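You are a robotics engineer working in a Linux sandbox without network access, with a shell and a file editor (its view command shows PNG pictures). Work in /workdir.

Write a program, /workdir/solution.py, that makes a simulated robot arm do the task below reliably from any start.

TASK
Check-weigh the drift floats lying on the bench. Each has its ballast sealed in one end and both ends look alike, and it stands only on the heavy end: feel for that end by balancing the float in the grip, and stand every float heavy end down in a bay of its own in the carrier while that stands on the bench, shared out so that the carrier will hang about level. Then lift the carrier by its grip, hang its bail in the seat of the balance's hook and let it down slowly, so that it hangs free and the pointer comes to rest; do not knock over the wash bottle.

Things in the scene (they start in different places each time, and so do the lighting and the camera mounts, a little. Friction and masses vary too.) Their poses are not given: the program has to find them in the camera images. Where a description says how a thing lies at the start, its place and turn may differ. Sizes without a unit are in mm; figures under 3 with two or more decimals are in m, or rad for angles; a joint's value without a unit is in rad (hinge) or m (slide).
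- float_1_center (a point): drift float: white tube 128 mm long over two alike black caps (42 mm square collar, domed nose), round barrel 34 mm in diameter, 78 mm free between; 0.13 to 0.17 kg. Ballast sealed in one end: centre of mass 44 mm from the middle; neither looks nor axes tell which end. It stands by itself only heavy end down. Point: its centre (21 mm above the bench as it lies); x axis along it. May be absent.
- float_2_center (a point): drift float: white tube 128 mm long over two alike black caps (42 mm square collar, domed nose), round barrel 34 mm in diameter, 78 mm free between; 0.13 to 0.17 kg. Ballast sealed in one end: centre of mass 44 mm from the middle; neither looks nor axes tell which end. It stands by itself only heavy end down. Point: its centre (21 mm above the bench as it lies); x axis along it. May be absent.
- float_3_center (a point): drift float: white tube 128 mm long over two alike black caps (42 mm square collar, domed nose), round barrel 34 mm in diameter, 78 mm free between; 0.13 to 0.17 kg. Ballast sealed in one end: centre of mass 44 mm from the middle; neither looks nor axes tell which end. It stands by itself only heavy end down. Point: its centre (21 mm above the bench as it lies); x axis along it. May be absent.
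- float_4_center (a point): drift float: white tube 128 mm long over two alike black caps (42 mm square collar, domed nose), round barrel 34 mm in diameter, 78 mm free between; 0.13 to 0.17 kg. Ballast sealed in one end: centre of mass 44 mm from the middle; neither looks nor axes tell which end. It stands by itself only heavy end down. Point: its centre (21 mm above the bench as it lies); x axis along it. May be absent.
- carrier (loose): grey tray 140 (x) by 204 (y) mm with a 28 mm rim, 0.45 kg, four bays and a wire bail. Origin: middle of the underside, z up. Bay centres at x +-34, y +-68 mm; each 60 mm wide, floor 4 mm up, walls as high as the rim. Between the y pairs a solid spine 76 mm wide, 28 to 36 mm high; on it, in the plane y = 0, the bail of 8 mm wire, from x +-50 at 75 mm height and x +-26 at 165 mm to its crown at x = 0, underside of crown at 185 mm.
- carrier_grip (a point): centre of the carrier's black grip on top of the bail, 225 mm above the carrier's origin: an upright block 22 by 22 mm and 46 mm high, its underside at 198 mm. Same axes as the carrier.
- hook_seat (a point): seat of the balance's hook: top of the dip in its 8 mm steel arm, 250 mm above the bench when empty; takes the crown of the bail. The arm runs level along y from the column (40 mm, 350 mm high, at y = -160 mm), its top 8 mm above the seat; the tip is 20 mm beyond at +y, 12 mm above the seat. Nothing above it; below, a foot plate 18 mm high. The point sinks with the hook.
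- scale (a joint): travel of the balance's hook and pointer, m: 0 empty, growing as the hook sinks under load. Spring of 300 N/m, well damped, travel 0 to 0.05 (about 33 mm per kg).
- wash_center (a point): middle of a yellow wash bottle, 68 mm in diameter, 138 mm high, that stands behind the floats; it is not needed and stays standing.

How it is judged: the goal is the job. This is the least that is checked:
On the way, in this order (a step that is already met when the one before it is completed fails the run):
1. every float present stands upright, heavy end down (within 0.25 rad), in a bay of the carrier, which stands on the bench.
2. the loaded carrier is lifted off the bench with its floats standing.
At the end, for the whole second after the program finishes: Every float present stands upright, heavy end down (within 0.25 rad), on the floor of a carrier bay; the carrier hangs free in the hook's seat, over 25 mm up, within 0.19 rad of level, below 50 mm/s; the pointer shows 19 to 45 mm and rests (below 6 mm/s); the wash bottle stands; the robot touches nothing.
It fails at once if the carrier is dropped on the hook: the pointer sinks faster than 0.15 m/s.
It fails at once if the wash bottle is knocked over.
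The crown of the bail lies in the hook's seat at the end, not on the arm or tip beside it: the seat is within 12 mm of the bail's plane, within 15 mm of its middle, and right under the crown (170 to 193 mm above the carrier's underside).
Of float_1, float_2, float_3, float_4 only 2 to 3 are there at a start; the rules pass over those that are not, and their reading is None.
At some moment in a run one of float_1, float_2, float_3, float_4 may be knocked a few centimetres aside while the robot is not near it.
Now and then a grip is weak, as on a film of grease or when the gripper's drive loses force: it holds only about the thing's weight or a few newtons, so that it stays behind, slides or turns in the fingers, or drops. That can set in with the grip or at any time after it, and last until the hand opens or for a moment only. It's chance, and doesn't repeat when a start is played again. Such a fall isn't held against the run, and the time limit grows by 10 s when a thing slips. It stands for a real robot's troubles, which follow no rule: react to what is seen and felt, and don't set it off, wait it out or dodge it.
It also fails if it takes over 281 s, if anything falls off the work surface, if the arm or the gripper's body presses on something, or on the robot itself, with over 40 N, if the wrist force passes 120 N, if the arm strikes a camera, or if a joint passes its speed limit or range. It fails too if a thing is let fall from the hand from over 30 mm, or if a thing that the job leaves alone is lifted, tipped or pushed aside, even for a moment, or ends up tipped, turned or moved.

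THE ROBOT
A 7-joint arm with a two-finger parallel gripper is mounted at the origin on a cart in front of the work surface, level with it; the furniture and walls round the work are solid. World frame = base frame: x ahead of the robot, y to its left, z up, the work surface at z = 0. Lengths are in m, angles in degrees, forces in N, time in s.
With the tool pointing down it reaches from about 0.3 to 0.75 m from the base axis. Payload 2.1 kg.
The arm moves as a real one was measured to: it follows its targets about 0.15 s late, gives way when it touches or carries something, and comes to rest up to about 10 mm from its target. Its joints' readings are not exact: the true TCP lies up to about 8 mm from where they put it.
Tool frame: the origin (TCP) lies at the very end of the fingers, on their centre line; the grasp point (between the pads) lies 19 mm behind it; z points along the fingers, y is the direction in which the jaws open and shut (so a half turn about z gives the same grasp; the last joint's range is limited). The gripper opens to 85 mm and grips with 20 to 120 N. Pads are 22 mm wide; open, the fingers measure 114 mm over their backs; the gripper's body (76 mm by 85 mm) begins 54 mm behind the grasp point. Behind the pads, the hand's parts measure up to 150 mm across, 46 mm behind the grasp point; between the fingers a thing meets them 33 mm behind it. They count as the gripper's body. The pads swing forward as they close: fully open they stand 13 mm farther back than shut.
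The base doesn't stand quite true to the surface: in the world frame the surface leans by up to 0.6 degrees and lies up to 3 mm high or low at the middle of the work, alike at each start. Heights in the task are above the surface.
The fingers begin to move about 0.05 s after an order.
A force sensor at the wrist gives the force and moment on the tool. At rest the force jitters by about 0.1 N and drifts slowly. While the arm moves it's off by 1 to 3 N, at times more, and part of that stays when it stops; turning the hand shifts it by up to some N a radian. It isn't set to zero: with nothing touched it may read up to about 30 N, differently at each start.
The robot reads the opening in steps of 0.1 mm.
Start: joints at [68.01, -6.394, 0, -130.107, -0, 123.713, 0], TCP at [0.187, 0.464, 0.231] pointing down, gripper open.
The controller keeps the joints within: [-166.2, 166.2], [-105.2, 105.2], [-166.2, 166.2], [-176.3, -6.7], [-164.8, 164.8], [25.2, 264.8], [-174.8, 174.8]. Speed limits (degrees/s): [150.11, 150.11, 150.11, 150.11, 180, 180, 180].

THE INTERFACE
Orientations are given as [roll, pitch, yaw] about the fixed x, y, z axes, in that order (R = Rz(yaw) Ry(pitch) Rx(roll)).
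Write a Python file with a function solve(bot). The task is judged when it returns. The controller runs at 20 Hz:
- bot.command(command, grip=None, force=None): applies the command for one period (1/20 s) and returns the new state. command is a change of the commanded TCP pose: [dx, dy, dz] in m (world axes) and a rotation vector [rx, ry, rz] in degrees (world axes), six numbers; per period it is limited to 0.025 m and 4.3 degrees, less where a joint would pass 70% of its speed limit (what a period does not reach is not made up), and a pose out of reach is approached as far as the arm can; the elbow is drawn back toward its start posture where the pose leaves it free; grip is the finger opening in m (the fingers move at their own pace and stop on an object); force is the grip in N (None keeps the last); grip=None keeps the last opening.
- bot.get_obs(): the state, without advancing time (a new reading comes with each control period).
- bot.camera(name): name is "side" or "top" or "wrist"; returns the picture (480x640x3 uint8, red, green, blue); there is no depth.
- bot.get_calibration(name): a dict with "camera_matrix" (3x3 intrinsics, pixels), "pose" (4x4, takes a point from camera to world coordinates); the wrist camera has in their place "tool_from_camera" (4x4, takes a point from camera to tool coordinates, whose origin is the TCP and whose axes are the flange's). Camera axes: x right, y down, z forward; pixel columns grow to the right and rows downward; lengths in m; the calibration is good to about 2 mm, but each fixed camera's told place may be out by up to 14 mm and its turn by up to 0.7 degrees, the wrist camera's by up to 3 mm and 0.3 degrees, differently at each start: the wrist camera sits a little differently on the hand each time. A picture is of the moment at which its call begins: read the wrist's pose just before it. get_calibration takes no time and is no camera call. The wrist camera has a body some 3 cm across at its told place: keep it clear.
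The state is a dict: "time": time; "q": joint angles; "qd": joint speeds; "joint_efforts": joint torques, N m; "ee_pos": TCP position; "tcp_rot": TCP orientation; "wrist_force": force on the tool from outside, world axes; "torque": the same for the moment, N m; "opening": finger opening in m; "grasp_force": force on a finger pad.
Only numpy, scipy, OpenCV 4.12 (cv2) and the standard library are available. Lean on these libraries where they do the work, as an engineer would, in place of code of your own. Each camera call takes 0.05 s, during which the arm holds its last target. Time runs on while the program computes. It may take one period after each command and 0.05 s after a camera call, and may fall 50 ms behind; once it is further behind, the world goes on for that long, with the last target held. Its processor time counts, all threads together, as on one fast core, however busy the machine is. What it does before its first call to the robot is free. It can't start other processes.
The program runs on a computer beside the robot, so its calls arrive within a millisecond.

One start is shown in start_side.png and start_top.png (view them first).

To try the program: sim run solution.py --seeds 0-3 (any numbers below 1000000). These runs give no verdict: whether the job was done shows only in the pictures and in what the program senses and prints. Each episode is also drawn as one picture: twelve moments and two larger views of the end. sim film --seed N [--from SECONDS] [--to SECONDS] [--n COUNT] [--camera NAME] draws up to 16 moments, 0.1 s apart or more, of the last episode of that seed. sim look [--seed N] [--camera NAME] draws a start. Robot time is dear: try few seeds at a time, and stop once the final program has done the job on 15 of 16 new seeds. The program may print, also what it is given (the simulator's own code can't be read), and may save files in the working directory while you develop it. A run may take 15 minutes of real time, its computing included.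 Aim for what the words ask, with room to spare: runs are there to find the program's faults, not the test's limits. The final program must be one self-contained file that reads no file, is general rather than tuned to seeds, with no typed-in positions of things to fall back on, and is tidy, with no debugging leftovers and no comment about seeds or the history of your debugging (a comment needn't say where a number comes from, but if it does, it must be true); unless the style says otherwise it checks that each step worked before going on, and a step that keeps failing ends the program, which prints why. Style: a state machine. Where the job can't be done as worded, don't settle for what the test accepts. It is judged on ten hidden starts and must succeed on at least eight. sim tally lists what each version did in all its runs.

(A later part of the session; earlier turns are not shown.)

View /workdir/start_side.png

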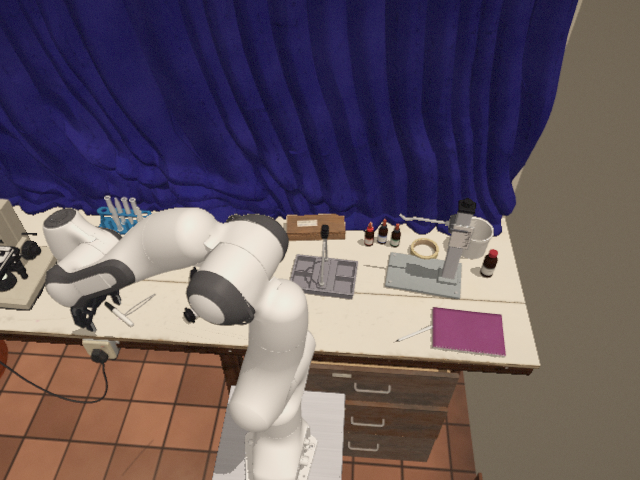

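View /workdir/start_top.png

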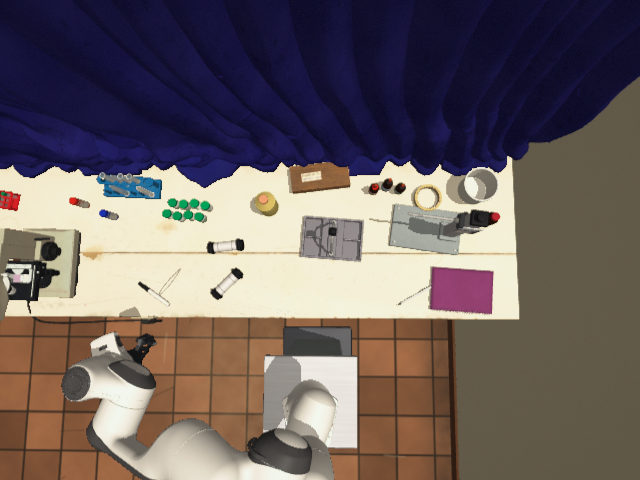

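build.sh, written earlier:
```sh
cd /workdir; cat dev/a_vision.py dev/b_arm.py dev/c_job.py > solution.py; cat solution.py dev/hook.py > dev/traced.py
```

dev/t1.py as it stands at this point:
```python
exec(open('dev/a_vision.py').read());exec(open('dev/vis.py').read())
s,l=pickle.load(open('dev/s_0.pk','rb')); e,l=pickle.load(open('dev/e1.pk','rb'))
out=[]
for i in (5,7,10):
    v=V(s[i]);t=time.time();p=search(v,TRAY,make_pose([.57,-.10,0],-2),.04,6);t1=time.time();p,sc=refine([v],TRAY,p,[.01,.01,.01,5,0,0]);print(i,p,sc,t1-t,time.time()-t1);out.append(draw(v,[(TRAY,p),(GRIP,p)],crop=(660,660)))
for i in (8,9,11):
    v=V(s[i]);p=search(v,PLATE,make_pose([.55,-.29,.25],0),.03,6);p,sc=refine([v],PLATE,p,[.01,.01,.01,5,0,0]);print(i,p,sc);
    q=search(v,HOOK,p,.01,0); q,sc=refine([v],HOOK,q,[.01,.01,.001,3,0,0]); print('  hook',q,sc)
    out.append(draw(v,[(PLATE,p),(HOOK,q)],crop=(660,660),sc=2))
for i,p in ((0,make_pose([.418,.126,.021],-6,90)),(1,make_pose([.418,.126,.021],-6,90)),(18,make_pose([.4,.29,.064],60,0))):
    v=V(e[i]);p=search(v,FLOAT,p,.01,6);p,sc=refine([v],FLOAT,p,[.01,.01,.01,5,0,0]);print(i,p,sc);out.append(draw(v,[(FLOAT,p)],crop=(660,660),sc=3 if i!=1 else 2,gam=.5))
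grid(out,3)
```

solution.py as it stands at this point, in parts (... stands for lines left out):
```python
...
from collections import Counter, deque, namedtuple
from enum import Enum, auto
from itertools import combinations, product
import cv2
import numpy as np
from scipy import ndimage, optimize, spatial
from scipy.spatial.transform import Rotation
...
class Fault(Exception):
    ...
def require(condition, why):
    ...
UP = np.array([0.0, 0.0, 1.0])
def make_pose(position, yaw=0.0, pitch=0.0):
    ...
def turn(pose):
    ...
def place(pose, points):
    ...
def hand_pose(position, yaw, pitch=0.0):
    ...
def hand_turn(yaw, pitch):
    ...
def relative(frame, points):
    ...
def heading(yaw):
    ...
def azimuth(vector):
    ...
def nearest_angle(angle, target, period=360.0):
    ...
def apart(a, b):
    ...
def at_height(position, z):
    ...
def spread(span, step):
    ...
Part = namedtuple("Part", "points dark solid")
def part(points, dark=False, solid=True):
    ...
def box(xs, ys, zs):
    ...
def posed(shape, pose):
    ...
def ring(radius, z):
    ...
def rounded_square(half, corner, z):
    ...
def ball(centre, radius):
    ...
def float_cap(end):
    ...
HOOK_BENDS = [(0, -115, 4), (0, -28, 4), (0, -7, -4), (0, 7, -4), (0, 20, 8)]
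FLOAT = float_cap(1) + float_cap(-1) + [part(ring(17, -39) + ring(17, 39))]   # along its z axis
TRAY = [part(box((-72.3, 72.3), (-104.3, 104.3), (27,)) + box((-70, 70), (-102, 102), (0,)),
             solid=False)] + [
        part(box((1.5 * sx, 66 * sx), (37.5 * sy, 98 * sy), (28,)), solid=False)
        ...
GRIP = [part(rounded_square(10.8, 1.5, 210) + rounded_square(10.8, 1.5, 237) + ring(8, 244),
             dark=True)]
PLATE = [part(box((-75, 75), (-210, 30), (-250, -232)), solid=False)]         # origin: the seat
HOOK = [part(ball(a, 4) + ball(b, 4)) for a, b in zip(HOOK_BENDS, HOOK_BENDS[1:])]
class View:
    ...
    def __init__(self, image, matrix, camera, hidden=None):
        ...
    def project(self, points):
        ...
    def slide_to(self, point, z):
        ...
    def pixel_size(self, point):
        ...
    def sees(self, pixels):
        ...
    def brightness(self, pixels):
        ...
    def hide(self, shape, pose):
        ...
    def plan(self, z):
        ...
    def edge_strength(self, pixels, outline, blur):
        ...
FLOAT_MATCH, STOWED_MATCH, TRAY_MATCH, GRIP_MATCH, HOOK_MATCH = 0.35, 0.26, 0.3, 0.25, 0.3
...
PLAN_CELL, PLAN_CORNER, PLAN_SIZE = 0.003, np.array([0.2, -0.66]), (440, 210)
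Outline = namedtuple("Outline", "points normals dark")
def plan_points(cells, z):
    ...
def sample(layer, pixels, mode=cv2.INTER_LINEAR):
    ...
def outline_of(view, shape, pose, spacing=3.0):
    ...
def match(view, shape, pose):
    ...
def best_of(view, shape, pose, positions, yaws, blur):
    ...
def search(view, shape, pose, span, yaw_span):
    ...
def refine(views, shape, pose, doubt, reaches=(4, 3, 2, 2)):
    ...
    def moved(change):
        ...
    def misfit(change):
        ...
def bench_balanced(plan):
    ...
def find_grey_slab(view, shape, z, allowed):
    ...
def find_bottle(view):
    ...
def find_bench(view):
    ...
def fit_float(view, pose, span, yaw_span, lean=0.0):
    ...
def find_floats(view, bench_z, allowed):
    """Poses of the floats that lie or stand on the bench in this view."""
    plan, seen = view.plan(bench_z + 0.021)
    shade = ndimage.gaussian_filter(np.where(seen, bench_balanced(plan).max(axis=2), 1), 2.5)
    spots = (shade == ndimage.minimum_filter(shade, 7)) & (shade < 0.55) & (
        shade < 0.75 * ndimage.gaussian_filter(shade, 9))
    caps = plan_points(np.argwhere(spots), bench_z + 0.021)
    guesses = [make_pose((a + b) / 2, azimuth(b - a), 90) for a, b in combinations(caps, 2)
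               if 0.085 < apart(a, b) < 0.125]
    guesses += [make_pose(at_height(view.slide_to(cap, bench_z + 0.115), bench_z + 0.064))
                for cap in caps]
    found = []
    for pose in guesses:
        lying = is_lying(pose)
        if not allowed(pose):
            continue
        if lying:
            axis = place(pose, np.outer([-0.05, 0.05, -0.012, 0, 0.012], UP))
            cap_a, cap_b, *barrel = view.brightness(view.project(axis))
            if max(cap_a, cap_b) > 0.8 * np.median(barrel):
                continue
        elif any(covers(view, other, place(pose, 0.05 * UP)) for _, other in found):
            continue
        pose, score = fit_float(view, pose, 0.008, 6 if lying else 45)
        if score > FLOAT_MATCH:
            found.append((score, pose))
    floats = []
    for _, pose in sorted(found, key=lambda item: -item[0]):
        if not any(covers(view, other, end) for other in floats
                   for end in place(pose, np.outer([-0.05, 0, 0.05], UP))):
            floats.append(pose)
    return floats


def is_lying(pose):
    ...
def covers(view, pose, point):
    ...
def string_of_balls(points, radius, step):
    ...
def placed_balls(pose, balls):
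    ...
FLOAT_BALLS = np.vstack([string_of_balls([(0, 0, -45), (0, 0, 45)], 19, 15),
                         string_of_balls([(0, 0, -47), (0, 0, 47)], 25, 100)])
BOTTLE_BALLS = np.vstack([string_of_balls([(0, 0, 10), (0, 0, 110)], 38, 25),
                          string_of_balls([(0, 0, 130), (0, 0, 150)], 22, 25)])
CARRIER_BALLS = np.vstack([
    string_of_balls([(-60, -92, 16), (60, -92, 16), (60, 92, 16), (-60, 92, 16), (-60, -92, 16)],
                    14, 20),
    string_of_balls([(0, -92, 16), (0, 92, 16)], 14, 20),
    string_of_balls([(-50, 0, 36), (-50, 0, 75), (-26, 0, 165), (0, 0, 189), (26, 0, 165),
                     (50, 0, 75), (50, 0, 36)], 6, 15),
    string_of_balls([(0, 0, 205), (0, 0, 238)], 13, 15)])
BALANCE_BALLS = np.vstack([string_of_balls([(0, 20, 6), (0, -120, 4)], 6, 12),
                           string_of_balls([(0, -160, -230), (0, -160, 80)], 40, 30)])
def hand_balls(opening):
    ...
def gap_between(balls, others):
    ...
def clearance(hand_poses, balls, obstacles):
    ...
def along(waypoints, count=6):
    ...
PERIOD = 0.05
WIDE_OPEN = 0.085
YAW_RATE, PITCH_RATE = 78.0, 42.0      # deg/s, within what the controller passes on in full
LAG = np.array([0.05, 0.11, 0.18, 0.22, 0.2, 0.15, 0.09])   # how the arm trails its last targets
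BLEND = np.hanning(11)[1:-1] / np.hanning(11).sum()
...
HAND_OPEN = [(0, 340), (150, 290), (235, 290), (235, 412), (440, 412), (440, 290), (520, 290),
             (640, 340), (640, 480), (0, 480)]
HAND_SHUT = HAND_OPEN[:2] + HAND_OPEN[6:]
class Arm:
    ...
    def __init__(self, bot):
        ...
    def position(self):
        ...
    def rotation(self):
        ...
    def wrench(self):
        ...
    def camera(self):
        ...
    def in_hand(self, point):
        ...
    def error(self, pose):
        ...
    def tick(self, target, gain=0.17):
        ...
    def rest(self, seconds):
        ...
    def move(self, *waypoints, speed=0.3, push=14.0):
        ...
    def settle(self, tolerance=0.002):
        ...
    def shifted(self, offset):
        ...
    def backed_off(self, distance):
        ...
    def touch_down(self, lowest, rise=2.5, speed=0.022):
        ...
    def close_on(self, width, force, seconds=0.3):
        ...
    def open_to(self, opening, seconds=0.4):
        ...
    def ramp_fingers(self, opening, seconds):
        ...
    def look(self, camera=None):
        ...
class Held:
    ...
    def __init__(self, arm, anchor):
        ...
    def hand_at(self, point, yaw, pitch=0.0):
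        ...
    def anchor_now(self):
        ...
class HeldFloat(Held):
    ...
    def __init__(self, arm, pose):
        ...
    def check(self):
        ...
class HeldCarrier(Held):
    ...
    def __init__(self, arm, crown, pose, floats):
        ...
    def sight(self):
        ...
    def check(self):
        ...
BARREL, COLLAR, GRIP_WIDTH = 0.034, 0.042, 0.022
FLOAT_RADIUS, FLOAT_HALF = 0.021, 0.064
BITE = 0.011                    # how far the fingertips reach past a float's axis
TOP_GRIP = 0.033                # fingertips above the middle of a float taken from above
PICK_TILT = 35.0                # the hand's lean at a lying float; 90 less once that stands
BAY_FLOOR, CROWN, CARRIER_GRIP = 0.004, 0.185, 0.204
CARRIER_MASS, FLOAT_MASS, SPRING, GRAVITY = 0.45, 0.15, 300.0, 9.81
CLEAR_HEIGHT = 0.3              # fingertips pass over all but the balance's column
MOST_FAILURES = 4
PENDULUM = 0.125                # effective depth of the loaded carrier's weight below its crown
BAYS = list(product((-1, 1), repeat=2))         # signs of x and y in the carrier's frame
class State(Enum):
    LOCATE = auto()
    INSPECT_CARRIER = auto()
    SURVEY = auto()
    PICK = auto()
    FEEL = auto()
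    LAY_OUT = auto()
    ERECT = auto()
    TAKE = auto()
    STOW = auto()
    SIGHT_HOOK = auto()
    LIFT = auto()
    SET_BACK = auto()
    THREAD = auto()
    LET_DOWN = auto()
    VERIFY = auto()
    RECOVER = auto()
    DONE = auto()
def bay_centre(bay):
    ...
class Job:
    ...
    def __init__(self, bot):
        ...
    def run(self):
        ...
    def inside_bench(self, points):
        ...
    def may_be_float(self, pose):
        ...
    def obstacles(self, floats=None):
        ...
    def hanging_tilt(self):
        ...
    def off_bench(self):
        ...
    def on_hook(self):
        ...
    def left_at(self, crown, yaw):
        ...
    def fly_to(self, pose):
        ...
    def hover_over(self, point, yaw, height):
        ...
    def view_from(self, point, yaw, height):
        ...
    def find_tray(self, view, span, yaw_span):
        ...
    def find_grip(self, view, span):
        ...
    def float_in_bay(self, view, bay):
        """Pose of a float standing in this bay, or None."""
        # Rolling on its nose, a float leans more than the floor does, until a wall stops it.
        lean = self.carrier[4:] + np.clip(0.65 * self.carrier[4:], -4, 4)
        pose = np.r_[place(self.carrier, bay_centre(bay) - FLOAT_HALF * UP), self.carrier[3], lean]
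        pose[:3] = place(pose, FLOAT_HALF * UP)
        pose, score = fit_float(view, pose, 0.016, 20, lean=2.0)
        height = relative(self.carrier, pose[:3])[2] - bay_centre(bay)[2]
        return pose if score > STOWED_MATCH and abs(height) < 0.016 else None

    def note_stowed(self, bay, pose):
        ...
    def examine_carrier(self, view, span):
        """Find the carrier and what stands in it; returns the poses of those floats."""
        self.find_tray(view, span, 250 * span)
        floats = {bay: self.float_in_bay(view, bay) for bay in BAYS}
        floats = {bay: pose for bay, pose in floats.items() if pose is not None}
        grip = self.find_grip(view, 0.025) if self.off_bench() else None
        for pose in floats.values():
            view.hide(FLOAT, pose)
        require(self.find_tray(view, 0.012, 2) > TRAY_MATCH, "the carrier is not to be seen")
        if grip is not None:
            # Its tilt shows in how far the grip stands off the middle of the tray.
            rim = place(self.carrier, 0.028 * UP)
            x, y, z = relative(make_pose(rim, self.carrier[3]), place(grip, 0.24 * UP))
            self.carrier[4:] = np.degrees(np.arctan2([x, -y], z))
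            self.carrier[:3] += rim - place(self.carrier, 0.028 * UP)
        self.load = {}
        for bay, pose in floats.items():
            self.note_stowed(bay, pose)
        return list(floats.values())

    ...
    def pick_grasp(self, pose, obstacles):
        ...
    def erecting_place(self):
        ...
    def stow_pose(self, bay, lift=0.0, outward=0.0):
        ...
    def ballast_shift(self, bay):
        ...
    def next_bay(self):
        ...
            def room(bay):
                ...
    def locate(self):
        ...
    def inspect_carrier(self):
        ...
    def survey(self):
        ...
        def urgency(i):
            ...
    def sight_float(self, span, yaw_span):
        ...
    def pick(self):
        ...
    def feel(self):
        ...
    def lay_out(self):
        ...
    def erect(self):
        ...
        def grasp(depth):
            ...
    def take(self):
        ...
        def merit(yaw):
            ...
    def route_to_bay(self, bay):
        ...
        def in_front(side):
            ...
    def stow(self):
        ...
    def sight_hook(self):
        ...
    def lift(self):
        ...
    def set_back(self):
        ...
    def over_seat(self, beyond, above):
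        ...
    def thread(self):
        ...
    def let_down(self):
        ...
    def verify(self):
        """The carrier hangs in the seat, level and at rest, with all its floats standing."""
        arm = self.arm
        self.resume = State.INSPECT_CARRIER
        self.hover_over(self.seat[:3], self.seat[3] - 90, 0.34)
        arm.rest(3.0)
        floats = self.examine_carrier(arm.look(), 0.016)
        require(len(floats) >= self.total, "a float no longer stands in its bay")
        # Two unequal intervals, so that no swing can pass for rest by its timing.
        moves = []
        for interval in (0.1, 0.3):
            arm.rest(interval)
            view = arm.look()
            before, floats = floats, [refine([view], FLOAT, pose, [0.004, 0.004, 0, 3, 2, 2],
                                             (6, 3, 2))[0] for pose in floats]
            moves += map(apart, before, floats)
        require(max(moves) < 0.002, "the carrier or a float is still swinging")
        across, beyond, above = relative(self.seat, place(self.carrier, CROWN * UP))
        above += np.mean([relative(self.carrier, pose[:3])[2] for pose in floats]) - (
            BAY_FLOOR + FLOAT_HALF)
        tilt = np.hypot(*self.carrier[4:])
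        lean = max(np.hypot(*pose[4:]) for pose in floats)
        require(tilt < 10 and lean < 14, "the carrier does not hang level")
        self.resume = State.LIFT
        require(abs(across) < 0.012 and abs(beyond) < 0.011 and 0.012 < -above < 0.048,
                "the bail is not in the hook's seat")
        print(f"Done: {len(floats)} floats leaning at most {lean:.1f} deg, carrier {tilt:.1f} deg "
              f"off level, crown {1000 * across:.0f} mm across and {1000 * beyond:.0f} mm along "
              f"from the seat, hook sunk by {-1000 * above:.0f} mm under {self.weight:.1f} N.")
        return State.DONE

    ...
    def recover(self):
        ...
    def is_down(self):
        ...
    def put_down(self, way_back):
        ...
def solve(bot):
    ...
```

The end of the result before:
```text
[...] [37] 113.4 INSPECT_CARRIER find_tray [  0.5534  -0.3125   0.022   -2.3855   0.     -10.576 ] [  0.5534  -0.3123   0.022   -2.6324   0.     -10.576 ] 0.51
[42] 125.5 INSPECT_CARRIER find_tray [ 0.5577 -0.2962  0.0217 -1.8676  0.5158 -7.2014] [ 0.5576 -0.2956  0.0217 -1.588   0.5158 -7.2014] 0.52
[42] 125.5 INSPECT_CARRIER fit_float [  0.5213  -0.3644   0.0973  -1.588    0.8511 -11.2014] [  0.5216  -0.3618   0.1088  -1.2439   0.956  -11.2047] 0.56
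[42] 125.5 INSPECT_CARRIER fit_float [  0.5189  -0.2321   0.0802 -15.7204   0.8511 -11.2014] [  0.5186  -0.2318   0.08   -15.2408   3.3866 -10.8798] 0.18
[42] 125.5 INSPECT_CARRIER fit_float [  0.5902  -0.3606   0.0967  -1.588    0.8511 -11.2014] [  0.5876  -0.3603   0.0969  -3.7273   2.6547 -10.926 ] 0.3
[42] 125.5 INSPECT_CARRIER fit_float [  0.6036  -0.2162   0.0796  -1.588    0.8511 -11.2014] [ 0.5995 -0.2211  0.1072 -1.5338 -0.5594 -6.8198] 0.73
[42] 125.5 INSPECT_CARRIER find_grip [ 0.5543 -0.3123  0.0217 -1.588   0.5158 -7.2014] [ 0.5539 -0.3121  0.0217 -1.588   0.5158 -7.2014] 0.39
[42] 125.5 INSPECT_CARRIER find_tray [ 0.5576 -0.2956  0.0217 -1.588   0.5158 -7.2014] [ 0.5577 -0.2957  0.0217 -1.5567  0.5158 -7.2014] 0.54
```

```bash
cd /workdir && python3 - <<'E'
exec(open('dev/ed.py').read())
edit('dev/c_job.py',
("""        height = relative(self.carrier, pose[:3])[2] - bay_centre(bay)[2]
        return pose if score > STOWED_MATCH and abs(height) < 0.016 else None
""","""        leeway = 0.032 if self.off_bench() else 0.016
        return pose if score > STOWED_MATCH and abs(self.above_floor(pose)) < leeway else None

    def above_floor(self, pose):
        return relative(self.carrier, pose[:3])[2] - BAY_FLOOR - FLOAT_HALF
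"""),
("""        grip = self.find_grip(view, 0.025) if self.off_bench() else None
""","""        if floats and self.off_bench():
            # The carrier's height is a guess here, and shows best in the size of the floats.
            higher = np.mean([self.above_floor(pose) for pose in floats.values()])
            self.carrier[:3] = view.slide_to(self.carrier[:3], self.carrier[2] + higher)
        grip = self.find_grip(view, 0.025) if self.off_bench() else None
"""),
("""        above += np.mean([relative(self.carrier, pose[:3])[2] for pose in floats]) - (
            BAY_FLOOR + FLOAT_HALF)
""",""))
edit('dev/a_vision.py',
("""        pose, score = fit_float(view, pose, 0.008, 6 if lying else 45)
        if score > FLOAT_MATCH:
            found.append((score, pose))
""","""        fitted, score = fit_float(view, pose, 0.008, 6 if lying else 45)
        if score > FLOAT_MATCH and abs(fitted[2] - pose[2]) < 0.03:
            found.append((score, fitted))
"""))
E
sh dev/build.sh; awk 'length>100' solution.py; python3 -m pyflakes solution.py 2>&1 | head; grep -n -i "seed\|debug\|todo" solution.py; cat dev/traced.py dev/inject.py > dev/injected.py; time sim run dev/traced.py --seeds 100-103
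```

```text
seed 100: ran (150.14 s, 4.19 s of it while the program computed)
  peaks (forces smoothed over 0.04 s; joint_speed as a share of its limit): {'wrist_N': 8.18, 'joint_speed': 0.5}
  printed:
    40.4 s: STOW failed: the float has slid or turned in the fingers
    Done: 2 floats leaning at most 0.7 deg, carrier 0.8 deg off level, crown 0 mm across and -1 mm along from the seat, hook sunk by 25 mm under 7.6 N.
    r70706 wall 249 pics 46 LOCAT:0 INSPE:0 SURVE:4 PICK:8 FEEL:15 LAY_O:17 ERECT:21 TAKE:34 STOW:37 RECOV:40 INSPE:48 SURVE:51 TAKE:55 STOW:59 SURVE:71 PICK:73 FEEL:80 LAY_O:82 ERECT:88 TAKE:100 STOW:103 SURVE:115 INSPE:117 SIGHT:119 LIFT:122 THREA:131 LET_D:136 VERIF:144
seed 101: ran (128.17 s, 3.57 s of it while the program computed)
  peaks (forces smoothed over 0.04 s; joint_speed as a share of its limit): {'wrist_N': 8.12, 'joint_speed': 0.52}
  printed:
    Done: 2 floats leaning at most 2.6 deg, carrier 1.6 deg off level, crown 0 mm across and -1 mm along from the seat, hook sunk by 25 mm under 7.9 N.
    r88856 wall 192 pics 40 LOCAT:0 INSPE:0 SURVE:4 PICK:8 FEEL:14 LAY_O:16 ERECT:20 TAKE:32 STOW:36 SURVE:49 PICK:51 FEEL:58 LAY_O:59 ERECT:64 TAKE:77 STOW:80 SURVE:93 INSPE:95 SIGHT:97 LIFT:100 THREA:108 LET_D:113 VERIF:122
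seed 102: ran (143.57 s, 4.17 s of it while the program computed)
  peaks (forces smoothed over 0.04 s; joint_speed as a share of its limit): {'wrist_N': 11.47, 'joint_speed': 0.53}
  printed:
    108.0 s: PICK failed: the hand met something on its way
    118.7 s: PICK failed: the hand met something on its way
    129.4 s: PICK failed: the hand met something on its way
    140.2 s: PICK failed: the hand met something on its way
    Giving up: PICK keeps failing (the hand met something on its way).
    r13560 wall 211 pics 37 LOCAT:0 INSPE:0 SURVE:4 PICK:8 FEEL:14 LAY_O:16 ERECT:21 TAKE:34 STOW:37 SURVE:55 PICK:58 FEEL:64 LAY_O:66 ERECT:70 TAKE:82 STOW:86 SURVE:99 PICK:102 RECOV:108 SURVE:110 PICK:113 RECOV:119 SURVE:121 PICK:123 RECOV:129 SURVE:131 PICK:134 RECOV:140
seed 103: ran (129.02 s, 2.83 s of it while the program computed)
  peaks (forces smoothed over 0.04 s; joint_speed as a share of its limit): {'wrist_N': 7.95, 'joint_speed': 0.52}
  printed:
    Done: 2 floats leaning at most 2.5 deg, carrier 1.4 deg off level, crown 0 mm across and -1 mm along from the seat, hook sunk by 24 mm under 7.6 N.
    r75222 wall 197 pics 40 LOCAT:0 INSPE:0 SURVE:4 PICK:7 FEEL:13 LAY_O:15 ERECT:20 TAKE:32 STOW:36 SURVE:49 PICK:52 FEEL:58 LAY_O:60 ERECT:66 TAKE:78 STOW:81 SURVE:93 INSPE:95 SIGHT:98 LIFT:101 THREA:109 LET_D:115 VERIF:123
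seed 100 drawn, picture: /workdir/pics/film_63_100.png
seed 101 drawn, picture: /workdir/pics/film_63_101.png
seed 102 drawn, picture: /workdir/pics/film_63_102.png
seed 103 drawn, picture: /workdir/pics/film_63_103.png
4 run

real	4m28.329s
user	0m0.024s
sys	0m0.008s
```

View /workdir/pics/film_63_102.png

```bash
cd /workdir && cat dev/show.py; python3 dev/show.py r13560 f 0 112 | grep -v "INSPECT" | awk '{print}' | tail -70
```

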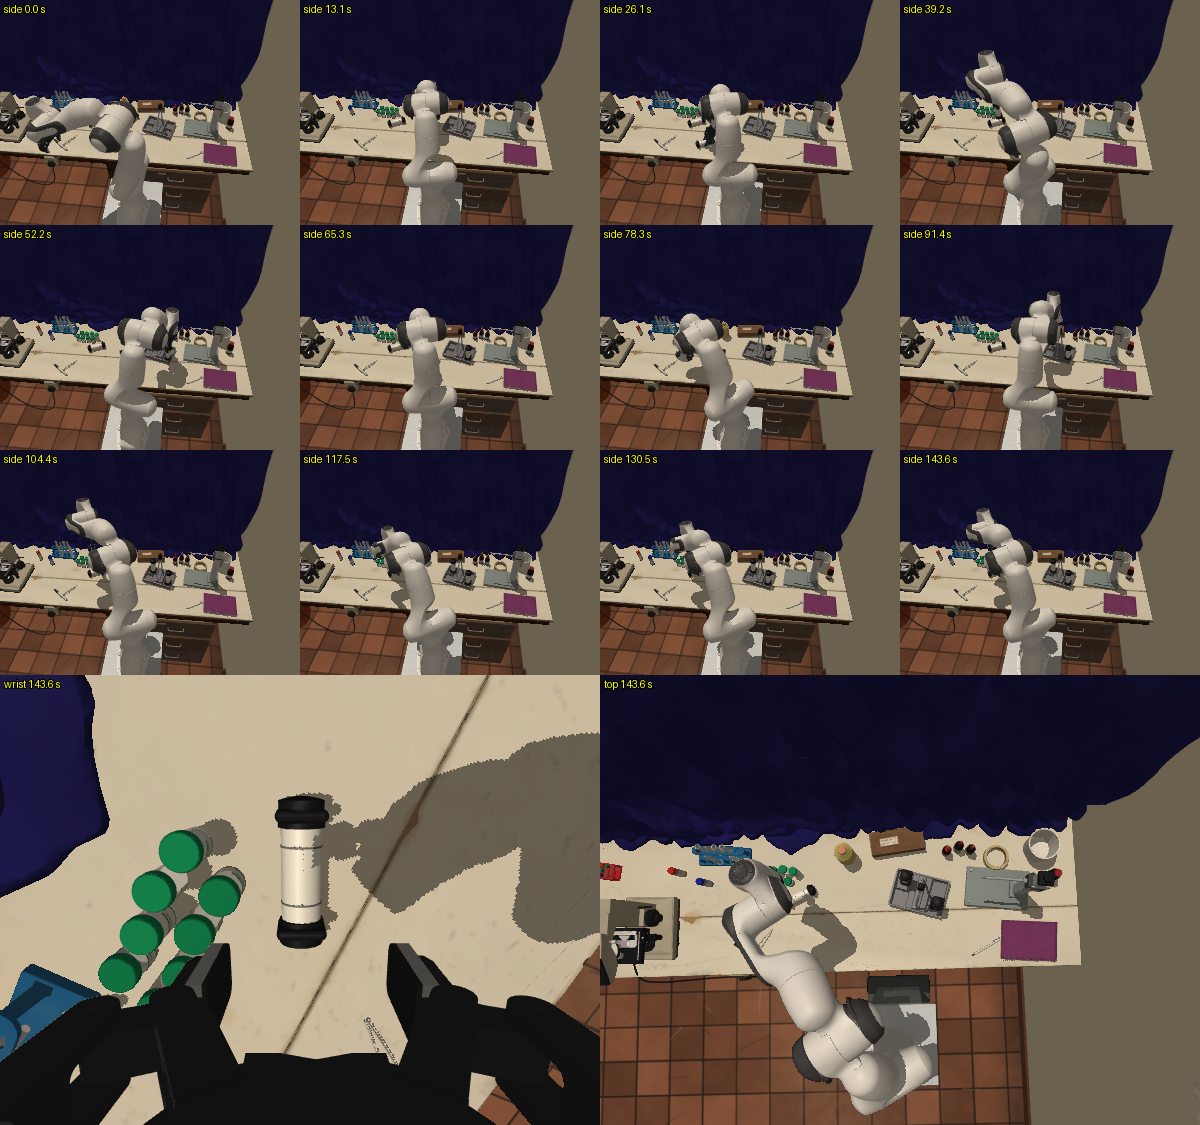

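```text
exec(open('/workdir/solution.py').read());exec(open('/workdir/dev/vis.py').read());exec(open('/workdir/dev/plot.py').read())
def load(tag): return pickle.load(open(f'/workdir/dev/runs/{tag}.pk','rb'))
def VV(s): return View(s['img'] if s['img'].ndim==3 else cv2.imdecode(s['img'],1),s['K'],s['P'],s['hid'])
if sys.argv[0].endswith('show.py'):
    L=load(sys.argv[1]); t0,t1=(float(sys.argv[3]),float(sys.argv[4])) if len(sys.argv)>3 else (0,999)
    if sys.argv[2]=='f':
        out=[]
        for i,s in enumerate(L['shots']):
            if not t0<=s['t']<=t1: continue
            F=[f for f in L['fits'] if i in f[0]]
            for f in F:
                if f[5]!='find_floats' or f[4]>.3: print(i,round(s['t'],1),s['state'],f[5],f[3],'d',((f[3]-f[2])*[1e3,1e3,1e3,1,1,1]).round(1),round(f[4],2))
            im=draw(VV(s),[([Part(*p) for p in f[1]],f[3]) for f in F if f[4]>.3 or f[5] not in('find_floats','float_in_bay')],sc=2)
            out.append(cv2.putText(cv2.resize(im,(480,360),interpolation=cv2.INTER_AREA),f"{i} {s['t']:.1f} {s['state']}",(5,350),0,.7,(0,255,0),2))
        grid(out[:20],4)
    else:
        l=[x for x in L['log'] if t0<=x[1]['time']<=t1]
        t=np.array([x[1]['time'] for x in l]);c=np.array([x[0] for x in l]);g=lambda k:np.array([x[1][k] for x in l]);tr=np.array([x[2] for x in l])
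        cd=np.vstack([c[:1]]*3+[c[:-3]])
        plot(t,[('z',np.c_[c[:,2],g('ee_pos')[:,2]],None),('err',(g('ee_pos')-cd[:,:3])*1e3,(-10,10)),('trim',tr[:,:3]*1e3,(-30,30)),('qd',g('qd'),(-130,130)),('F',g('wrist_force')-g('wrist_force')[0],(-12,12)),('M',g('torque')-g('torque')[0],(-.4,.4)),('grip',np.c_[g('opening')*1e3,g('grasp_force')],(0,110))])
3 8.0 SURVEY fit_float [  0.6784   0.0581   0.0645 -11.0915   0.       0.    ] d [ 0.6 -2.6  0.5 -2.1  0.   0. ] 0.24
3 8.0 SURVEY fit_float [0.7034 0.0616 0.0639 0.5693 0.     0.    ] d [-1.2 -2.2 -0.1 19.5  0.   0. ] 0.2
3 8.0 SURVEY fit_float [  0.74     0.267    0.0641 -54.0107   0.       0.    ] d [ 0.6 -0.7  0.1 -5.8  0.   0. ] 0.12
3 8.0 SURVEY fit_float [ 0.7248  0.1408  0.0636 36.7884  0.      0.    ] d [-2.2 -0.1 -0.4 -1.2  0.   0. ] 0.18
4 10.8 PICK fit_float [  0.6233   0.0922   0.0225 -29.8243  90.       0.    ] d [-0.2 -0.  -0.4  0.6  0.   0. ] 0.63
5 14.5 PICK __init__ [  0.6227   0.0936   0.0195 -29.7609  90.       0.    ] d [ 0.3  0.1 -3.   0.   0.   0. ] 0.64
6 16.2 FEEL check [  0.6227   0.0936   0.0206 -29.7609  88.8761   0.    ] d [ 0.1 -0.1  1.   0.  -1.1  0. ] 0.65
7 18.5 LAY_OUT check [  0.6229   0.0935   0.021  -29.7609  88.6202   0.    ] d [ 0.2 -0.1  1.5  0.  -1.4  0. ] 0.65
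8 23.5 ERECT fit_float [  0.3984   0.2472   0.0181 -65.4398  90.       0.    ] d [ 0.2 -0.1  0.8  0.6  0.   0. ] 0.62
9 25.9 ERECT __init__ [  0.3987   0.2488   0.0177 -65.5153  90.       0.    ] d [-0.1  0.1 -0.5  0.   0.   0. ] 0.71
10 29.6 ERECT check [  0.3986   0.2491   0.0175 -65.5153  90.1019   0.    ] d [-0.1  0.2 -0.2  0.   0.1  0. ] 0.74
11 34.8 TAKE fit_float [  0.394    0.2455   0.0597 -66.3806   0.       0.    ] d [-0.1 -0.7 -2.9  0.6  0.   0. ] 0.71
12 37.4 TAKE __init__ [  0.3941   0.2473   0.0613 -66.8812  -0.3111   0.6833] d [-0.2  0.3  1.6  0.  -0.3  0.7] 0.78
13 39.3 STOW check [  0.3942   0.2473   0.0613 -66.8812  -0.3303   0.6833] d [ 0.1  0.  -0.   0.  -0.   0. ] 0.79
14 46.1 STOW stow [  0.578   -0.1129  -0.0043 -16.2526   0.       0.    ] d [-0.1  0.4  0.   0.9  0.   0. ] 0.46
15 54.6 STOW fit_float [  0.5286  -0.1772   0.0671 -15.9761  -0.6732  -0.9027] d [ 0.1 -0.2 -0.1  0.3 -0.7 -0.9] 0.67
16 57.6 SURVEY fit_float [ 0.495   0.1369  0.0209  7.8341 90.      0.    ] d [-0.5 -0.3  0.7 -0.3  0.   0. ] 0.66
16 57.6 SURVEY fit_float [  0.5846   0.3418   0.0201 -65.2801  90.       0.    ] d [ 0.1  0.1 -0.1 -0.6  0.   0. ] 0.56
16 57.6 SURVEY fit_float [ 0.6015  0.4247  0.0206 30.4372 90.      0.    ] d [-0.5  0.2  0.4  0.6  0.   0. ] 0.22
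16 57.6 SURVEY fit_float [  0.7311   0.1033   0.0198 -72.6167  90.       0.    ] d [-0.8  0.3 -0.3 -1.5  0.   0. ] 0.14
16 57.6 SURVEY fit_float [  0.7594   0.1038   0.0199 -45.3642  90.       0.    ] d [ 0.5  0.6 -0.2 -0.4  0.   0. ] 0.2
16 57.6 SURVEY fit_float [  0.7578   0.1042   0.0198 -47.3369  90.       0.    ] d [-0.3 -1.3 -0.4 -0.9  0.   0. ] 0.19
16 57.6 SURVEY fit_float [ 0.7532  0.1372  0.0205 -6.1832 90.      0.    ] d [ 0.8 -0.5  0.4  5.3  0.   0. ] 0.24
16 57.6 SURVEY fit_float [ 0.7603  0.0769  0.0197 50.2197 90.      0.    ] d [-0.9  2.  -0.5  2.3  0.   0. ] 0.19
16 57.6 SURVEY fit_float [ 0.7717  0.0811  0.0205 53.0119 90.      0.    ] d [ 0.2  1.5  0.3 -0.8  0.   0. ] 0.18
16 57.6 SURVEY fit_float [ 0.3314  0.0051  0.0631 28.6233  0.      0.    ] d [ 0.9  0.2 -0.   0.3  0.   0. ] 0.11
16 57.6 SURVEY fit_float [  0.6136   0.3973   0.0633 -28.7968   0.       0.    ] d [ 0.4  1.1  0.1 -0.3  0.   0. ] 0.22
16 57.6 SURVEY fit_float [  0.6176   0.4261   0.0631 -57.8144   0.       0.    ] d [ 1.1 -0.2 -0.1  0.8  0.   0. ] 0.18
16 57.6 SURVEY fit_float [  0.6654   0.158    0.0628 -53.6511   0.       0.    ] d [ -2.1   2.   -0.3 -15.4   0.    0. ] 0.14
16 57.6 SURVEY fit_float [0.6884 0.0577 0.0634 6.0647 0.     0.    ] d [ 1.  -0.3  0.2 -0.   0.   0. ] 0.21
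16 57.6 SURVEY fit_float [0.7277 0.0614 0.0633 5.4157 0.     0.    ] d [ 2.2  0.2  0.1 -3.8  0.   0. ] 0.18
16 57.6 SURVEY fit_float [ 0.7458  0.104   0.0634 48.3449  0.      0.    ] d [ 1.  -0.6  0.2  0.9  0.   0. ] 0.16
16 57.6 SURVEY fit_float [ 0.7415  0.1386  0.0629 41.4662  0.      0.    ] d [-4.7  0.1 -0.3  0.4  0.   0. ] 0.18
16 57.6 SURVEY fit_float [ 0.7446  0.2655  0.0629 38.769   0.      0.    ] d [-2.8  5.1 -0.3  0.3  0.   0. ] 0.11
16 57.6 SURVEY fit_float [  0.751    0.2106   0.0635 -31.7315   0.       0.    ] d [1.2 1.1 0.3 6.5 0.  0. ] 0.14
17 60.2 PICK fit_float [ 0.4934  0.1413  0.0209  8.1738 90.      0.    ] d [0.2 0.1 0.  0.3 0.  0. ] 0.66
18 63.9 PICK __init__ [ 0.4927  0.1415  0.0183  8.2836 90.      0.    ] d [ 0.3  0.4 -2.6  0.   0.   0. ] 0.56
19 65.6 FEEL check [ 0.4928  0.1415  0.0187  8.2836 89.119   0.    ] d [ 0.1  0.   0.3  0.  -0.9  0. ] 0.55
20 67.6 LAY_OUT check [ 0.493   0.1415  0.0191  8.2836 88.7837  0.    ] d [ 0.2 -0.   0.8  0.  -1.2  0. ] 0.62
21 72.4 ERECT fit_float [  0.45     0.1276   0.0187 -83.1899  90.       0.    ] d [ 0.1 -0.1  0.6 -0.1  0.   0. ] 0.63
22 74.5 ERECT __init__ [  0.4512   0.1292   0.0183 -83.2646  90.       0.    ] d [-0.1  0.3 -0.4  0.   0.   0. ] 0.71
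23 78.2 ERECT check [  0.4511   0.1294   0.0183 -83.2646  90.1781   0.    ] d [-0.   0.2 -0.1  0.   0.2  0. ] 0.76
24 83.4 TAKE fit_float [  0.4455   0.1274   0.0607 -83.9714   0.       0.    ] d [-0.2 -0.6 -2.4  0.7  0.   0. ] 0.69
25 85.9 TAKE __init__ [  0.4463   0.129    0.0617 -84.3001  -0.3521   0.7651] d [-0.1  0.2  1.   0.  -0.4  0.8] 0.79
26 87.4 STOW check [  0.4463   0.129    0.0617 -84.3001  -0.3595   0.7651] d [ 0. -0.  0.  0. -0.  0.] 0.79
27 89.9 STOW stow [  0.5746  -0.1112  -0.0008 -17.0566   0.       0.    ] d [-1.1  0.1  0.  -0.8  0.   0. ] 0.7
28 98.4 STOW fit_float [  0.6289  -0.0645   0.0697 -16.7214  -1.2246  -0.362 ] d [ 0.5 -0.   1.6  0.3 -1.2 -0.4] 0.71
29 101.5 SURVEY fit_float [  0.59    -0.2592   0.0212 -18.5338  90.       0.    ] d [ 0.5 -1.8  0.1  0.5  0.   0. ] 0.41
29 101.5 SURVEY fit_float [  0.5849   0.3421   0.0207 -65.4215  90.       0.    ] d [ 0.3  0.4 -0.4 -0.7  0.   0. ] 0.56
29 101.5 SURVEY fit_float [  0.7312   0.1041   0.021  -72.5262  90.       0.    ] d [-0.8 -0.5 -0.1 -1.4  0.   0. ] 0.15
29 101.5 SURVEY fit_float [  0.7545   0.1055   0.0209 -54.0282  90.       0.    ] d [-0.1  0.7 -0.3 -0.3  0.   0. ] 0.15
29 101.5 SURVEY fit_float [ 0.7606  0.137   0.0207 -5.1244 90.      0.    ] d [-2.   0.5 -0.4 -3.1  0.   0. ] 0.24
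29 101.5 SURVEY fit_float [ 0.7604  0.1368  0.0206 -5.8849 90.      0.    ] d [-3.8  3.7 -0.6 11.3  0.   0. ] 0.23
29 101.5 SURVEY fit_float [  0.7311   0.104    0.0212 -72.7282  90.       0.    ] d [0.3 0.3 0.  0.8 0.  0. ] 0.15
29 101.5 SURVEY fit_float [  0.7542   0.1055   0.0212 -54.0608  90.       0.    ] d [ 0.8  0.4 -0.   0.7  0.   0. ] 0.15
29 101.5 SURVEY fit_float [  0.7618   0.1483   0.0215 -27.2624  90.       0.    ] d [ 0.6 -0.1  0.3 -2.   0.   0. ] 0.22
29 101.5 SURVEY fit_float [ 0.7603  0.1368  0.0207 -5.7524 90.      0.    ] d [-3.9  2.  -0.5 13.   0.   0. ] 0.23
29 101.5 SURVEY fit_float [ 0.7747  0.0776  0.0214 48.2303 90.      0.    ] d [ 1.7  0.9  0.2 -0.   0.   0. ] 0.22
29 101.5 SURVEY fit_float [ 0.7671  0.062   0.0208 28.4402 90.      0.    ] d [-1.5  1.8 -0.3  0.4  0.   0. ] 0.21
29 101.5 SURVEY fit_float [ 0.3447  0.0207  0.0641 22.9528  0.      0.    ] d [ 0.7  0.2 -0.1 -2.2  0.   0. ] 0.11
29 101.5 SURVEY fit_float [ 0.6163  0.4277  0.0642 25.2775  0.      0.    ] d [ 0.4  0.2  0.  -7.4  0.   0. ] 0.16
29 101.5 SURVEY fit_float [  0.6661   0.1543   0.064  -31.9864   0.       0.    ] d [-0.6 -0.3 -0.2  0.5  0.   0. ] 0.12
29 101.5 SURVEY fit_float [ 0.6653  0.1584  0.0641 32.6863  0.      0.    ] d [ 0.   0.4 -0.1 -0.   0.   0. ] 0.14
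29 101.5 SURVEY fit_float [ 0.6761  0.0565  0.064  21.257   0.      0.    ] d [ -2.8  -2.5  -0.2 -15.    0.    0. ] 0.12
29 101.5 SURVEY fit_float [0.7288 0.0618 0.0644 3.571  0.     0.    ] d [5.3 0.7 0.2 0.5 0.  0. ] 0.21
29 101.5 SURVEY fit_float [ 0.7342  0.2906  0.0645 18.6166  0.      0.    ] d [ 0.7  2.4  0.4 -0.6  0.   0. ] 0.08
29 101.5 SURVEY fit_float [ 0.744   0.2649  0.0641 40.4148  0.      0.    ] d [-1.1  2.  -0.1  4.9  0.   0. ] 0.11
29 101.5 SURVEY fit_float [  0.7551   0.1378   0.0646 -47.9767   0.       0.    ] d [ 1.1 -0.2  0.4 -0.1  0.   0. ] 0.2
29 101.5 SURVEY fit_float [ 0.759   0.1033  0.064  44.2919  0.      0.    ] d [-1.3 -1.3 -0.2 -0.7  0.   0. ] 0.16
30 105.4 PICK fit_float [  0.5806   0.3504   0.0212 -65.4379  90.       0.    ] d [-0.5  0.2  0.5 -0.   0.   0. ] 0.66
```

```bash
cd /workdir && python3 - <<'E'
exec(open('dev/show.py').read().split("if sys.argv")[0])
np.set_printoptions(precision=4,suppress=True,linewidth=200)
L=load('r13560')
for f in L['fits']:
    s=L['shots'][f[0][0]]
    if f[5]=='fit_float' and f[4]>.5 and f[3][1]>.27: print(f[0],s['t'],f[3],f[4])
l=[x for x in L['log'] if 106.3<x[1]['time']<108.2]
for x in l: print(round(x[1]['time'],2),np.array(x[1]['ee_pos']),np.round(x[1]['tcp_rot'],1),round(x[1]['opening'],4),(np.array(x[1]['wrist_force'])-l[0][1]['wrist_force']).round(1),(np.array(x[1]['torque'])-l[0][1]['torque']).round(2))
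ims=[VV(L['shots'][i]).image for i in (0,2,3,30)]
cv2.imwrite('dev/m.png',np.vstack([np.hstack(ims[:2]),np.hstack(ims[2:])])[...,::-1])
E
```

View /workdir/dev/m.png

```text
[2] 5.9667 [  0.5853   0.3448   0.0184 -65.794   90.       0.    ] 0.5910369157791138
[3] 8.0333 [  0.5849   0.3423   0.021  -65.2558  90.       0.    ] 0.5543913841247559
[16] 57.6417 [  0.5846   0.3418   0.0201 -65.2801  90.       0.    ] 0.5617560148239136
[29] 101.525 [  0.5849   0.3421   0.0207 -65.4215  90.       0.    ] 0.5572143197059631
[30] 105.4333 [  0.5806   0.3504   0.0212 -65.4379  90.       0.    ] 0.6550450325012207
[31] 112.6333 [  0.5847   0.3427   0.0212 -65.3035  90.       0.    ] 0.5442408323287964
[32] 116.15 [  0.5804   0.3504   0.0212 -65.4903  90.       0.    ] 0.6556405425071716
[33] 123.35 [  0.5848   0.3427   0.021  -65.2305  90.       0.    ] 0.5515709519386292
[34] 126.8917 [  0.5805   0.3502   0.0214 -65.4281  90.       0.    ] 0.6496548652648926
[35] 134.0917 [  0.5848   0.3425   0.0214 -65.3912  90.       0.    ] 0.5554288029670715
[36] 137.7 [  0.5804   0.3504   0.0212 -65.4923  90.       0.    ] 0.651605486869812
106.33 [0.5784 0.3494 0.0637] [-179.7   -0.2  114.6] 0.062 [0. 0. 0.] [0. 0. 0.]
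106.38 [0.5793 0.35   0.0627] [-179.9   -0.2  114.6] 0.062 [ 0.5  0.2 -0.3] [-0.   -0.03  0.  ]
106.43 [0.5804 0.3503 0.0633] [179.9  -0.2 114.5] 0.062 [-0.  -0.5  0.2] [-0.03  0.01  0.  ]
106.48 [0.5819 0.351  0.0647] [179.7  -0.2 114.5] 0.062 [-0.1 -0.4  0.3] [-0.03 -0.01  0.01]
106.53 [0.5834 0.3517 0.0661] [179.5  -0.2 114.5] 0.062 [0.1 0.3 0.6] [-0.   -0.03 -0.01]
106.58 [0.5845 0.3522 0.0672] [179.4  -0.2 114.4] 0.062 [ 0.5 -0.6  0.3] [-0.01 -0.04 -0.01]
106.63 [0.5851 0.3525 0.0678] [179.3  -0.2 114.4] 0.062 [ 0.5 -0.3  0.8] [ 0.   -0.03 -0.  ]
106.68 [0.5851 0.3525 0.0678] [179.3  -0.1 114.4] 0.062 [ 0.1 -0.3  0.2] [-0.01 -0.01 -0.  ]
106.73 [0.585  0.3525 0.0676] [179.3  -0.1 114.4] 0.062 [ 0.1 -0.2  0.7] [-0.   -0.03 -0.  ]
106.78 [0.5847 0.3524 0.0669] [179.4  -0.1 114.4] 0.062 [ 0.2 -0.2  1. ] [ 0.01 -0.03  0.  ]
106.83 [0.5838 0.3521 0.0655] [179.5  -0.  114.4] 0.062 [-0.2 -0.6  1.2] [ 0.01 -0.03 -0.01]
106.88 [0.5826 0.3516 0.0632] [179.7  -0.  114.4] 0.062 [ 0.1 -0.2  1.6] [ 0.   -0.03  0.  ]
106.93 [0.5812 0.3508 0.0601] [-180.     0.   114.4] 0.062 [0.5 0.  1. ] [ 0.   -0.02 -0.01]
106.98 [0.5797 0.35   0.0566] [-179.7    0.1  114.4] 0.062 [ 0.7 -0.6  0.6] [-0.   -0.01 -0.  ]
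107.03 [0.5786 0.3494 0.0529] [-179.5    0.1  114.4] 0.062 [ 0.  -0.7  0.6] [-0.01 -0.01  0.01]
107.08 [0.5781 0.349  0.0493] [-179.3    0.2  114.4] 0.062 [ 0.3 -0.7  1.1] [-0.   -0.02  0.01]
107.13 [0.578  0.3488 0.0459] [-179.3    0.2  114.4] 0.062 [ 0.5 -0.4  1. ] [-0.01 -0.02  0.01]
107.18 [0.5781 0.3489 0.0427] [-179.3    0.1  114.3] 0.062 [ 0.2 -0.1  0.7] [ 0.01 -0.03 -0.  ]
107.23 [0.5784 0.349  0.0398] [-179.4    0.1  114.3] 0.062 [ 0.  -0.3  0.5] [ 0.01 -0.03  0.01]
107.28 [0.5788 0.3492 0.0373] [-179.5    0.1  114.3] 0.062 [ 0.4 -0.4  0.6] [ 0.   -0.03 -0.  ]
107.33 [0.5792 0.3495 0.035 ] [-179.6    0.1  114.3] 0.062 [ 0.  -0.2  0.7] [-0.   -0.03  0.  ]
107.38 [0.5796 0.3497 0.0329] [-179.7    0.1  114.3] 0.062 [ 0.5 -0.2  0.4] [-0.   -0.03 -0.  ]
107.43 [0.58   0.35   0.0309] [-179.8    0.   114.3] 0.062 [ 0.2 -0.2  0.6] [-0.   -0.03  0.  ]
107.48 [0.5803 0.3502 0.029 ] [-179.9    0.   114.3] 0.062 [ 0.5 -0.4  0.9] [ 0.01 -0.03  0.  ]
107.53 [0.5805 0.3504 0.027 ] [-180.     0.   114.2] 0.062 [0.4 0.1 0.9] [ 0.   -0.02  0.01]
107.58 [0.5805 0.3505 0.0249] [180.    0.  114.2] 0.062 [ 0.1 -0.1  0.8] [-0.   -0.02  0.01]
107.63 [0.5805 0.3505 0.0227] [179.9  -0.  114.2] 0.062 [ 0.2 -0.4  0.9] [ 0.   -0.03  0.  ]
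107.68 [0.5805 0.3505 0.0202] [179.9  -0.  114.2] 0.062 [ 0.2 -0.1  0.7] [ 0.01 -0.01  0.01]
107.73 [0.5803 0.3505 0.0178] [179.9  -0.  114.2] 0.062 [ 0.1 -0.2  0.8] [ 0.   -0.02  0.01]
107.78 [0.5802 0.3504 0.0155] [179.9  -0.  114.2] 0.062 [ 0.2 -0.3  0.9] [-0.   -0.02  0.  ]
107.83 [0.5809 0.3508 0.0145] [179.8  -0.  114.2] 0.062 [-7.  -4.7 12.4] [-0.68  1.18  0.03]
107.88 [0.5809 0.3508 0.0146] [179.7  -0.  114.2] 0.062 [-6.8 -4.4  8.4] [-0.78  1.35  0.03]
107.93 [0.5808 0.3508 0.0146] [179.8  -0.  114.2] 0.062 [-5.9 -4.   9.3] [-0.68  1.15  0.03]
107.98 [0.5808 0.3507 0.0145] [179.8  -0.  114.2] 0.062 [-5.8 -4.   9.5] [-0.63  1.12  0.03]
108.03 [0.5809 0.3508 0.0146] [179.7  -0.  114.2] 0.062 [-5.9 -4.1  9. ] [-0.66  1.1   0.02]
108.08 [0.5809 0.3507 0.0147] [179.7  -0.  114.2] 0.062 [-5.7 -3.9  7. ] [-0.7   1.17  0.02]
108.13 [0.5809 0.3508 0.0147] [179.7  -0.  114.2] 0.062 [-5.7 -3.7  7.4] [-0.65  1.15  0.02]
108.18 [0.5809 0.3508 0.0148] [179.7  -0.  114.3] 0.062 [-5.6 -3.7  7.3] [-0.66  1.13  0.02]
```

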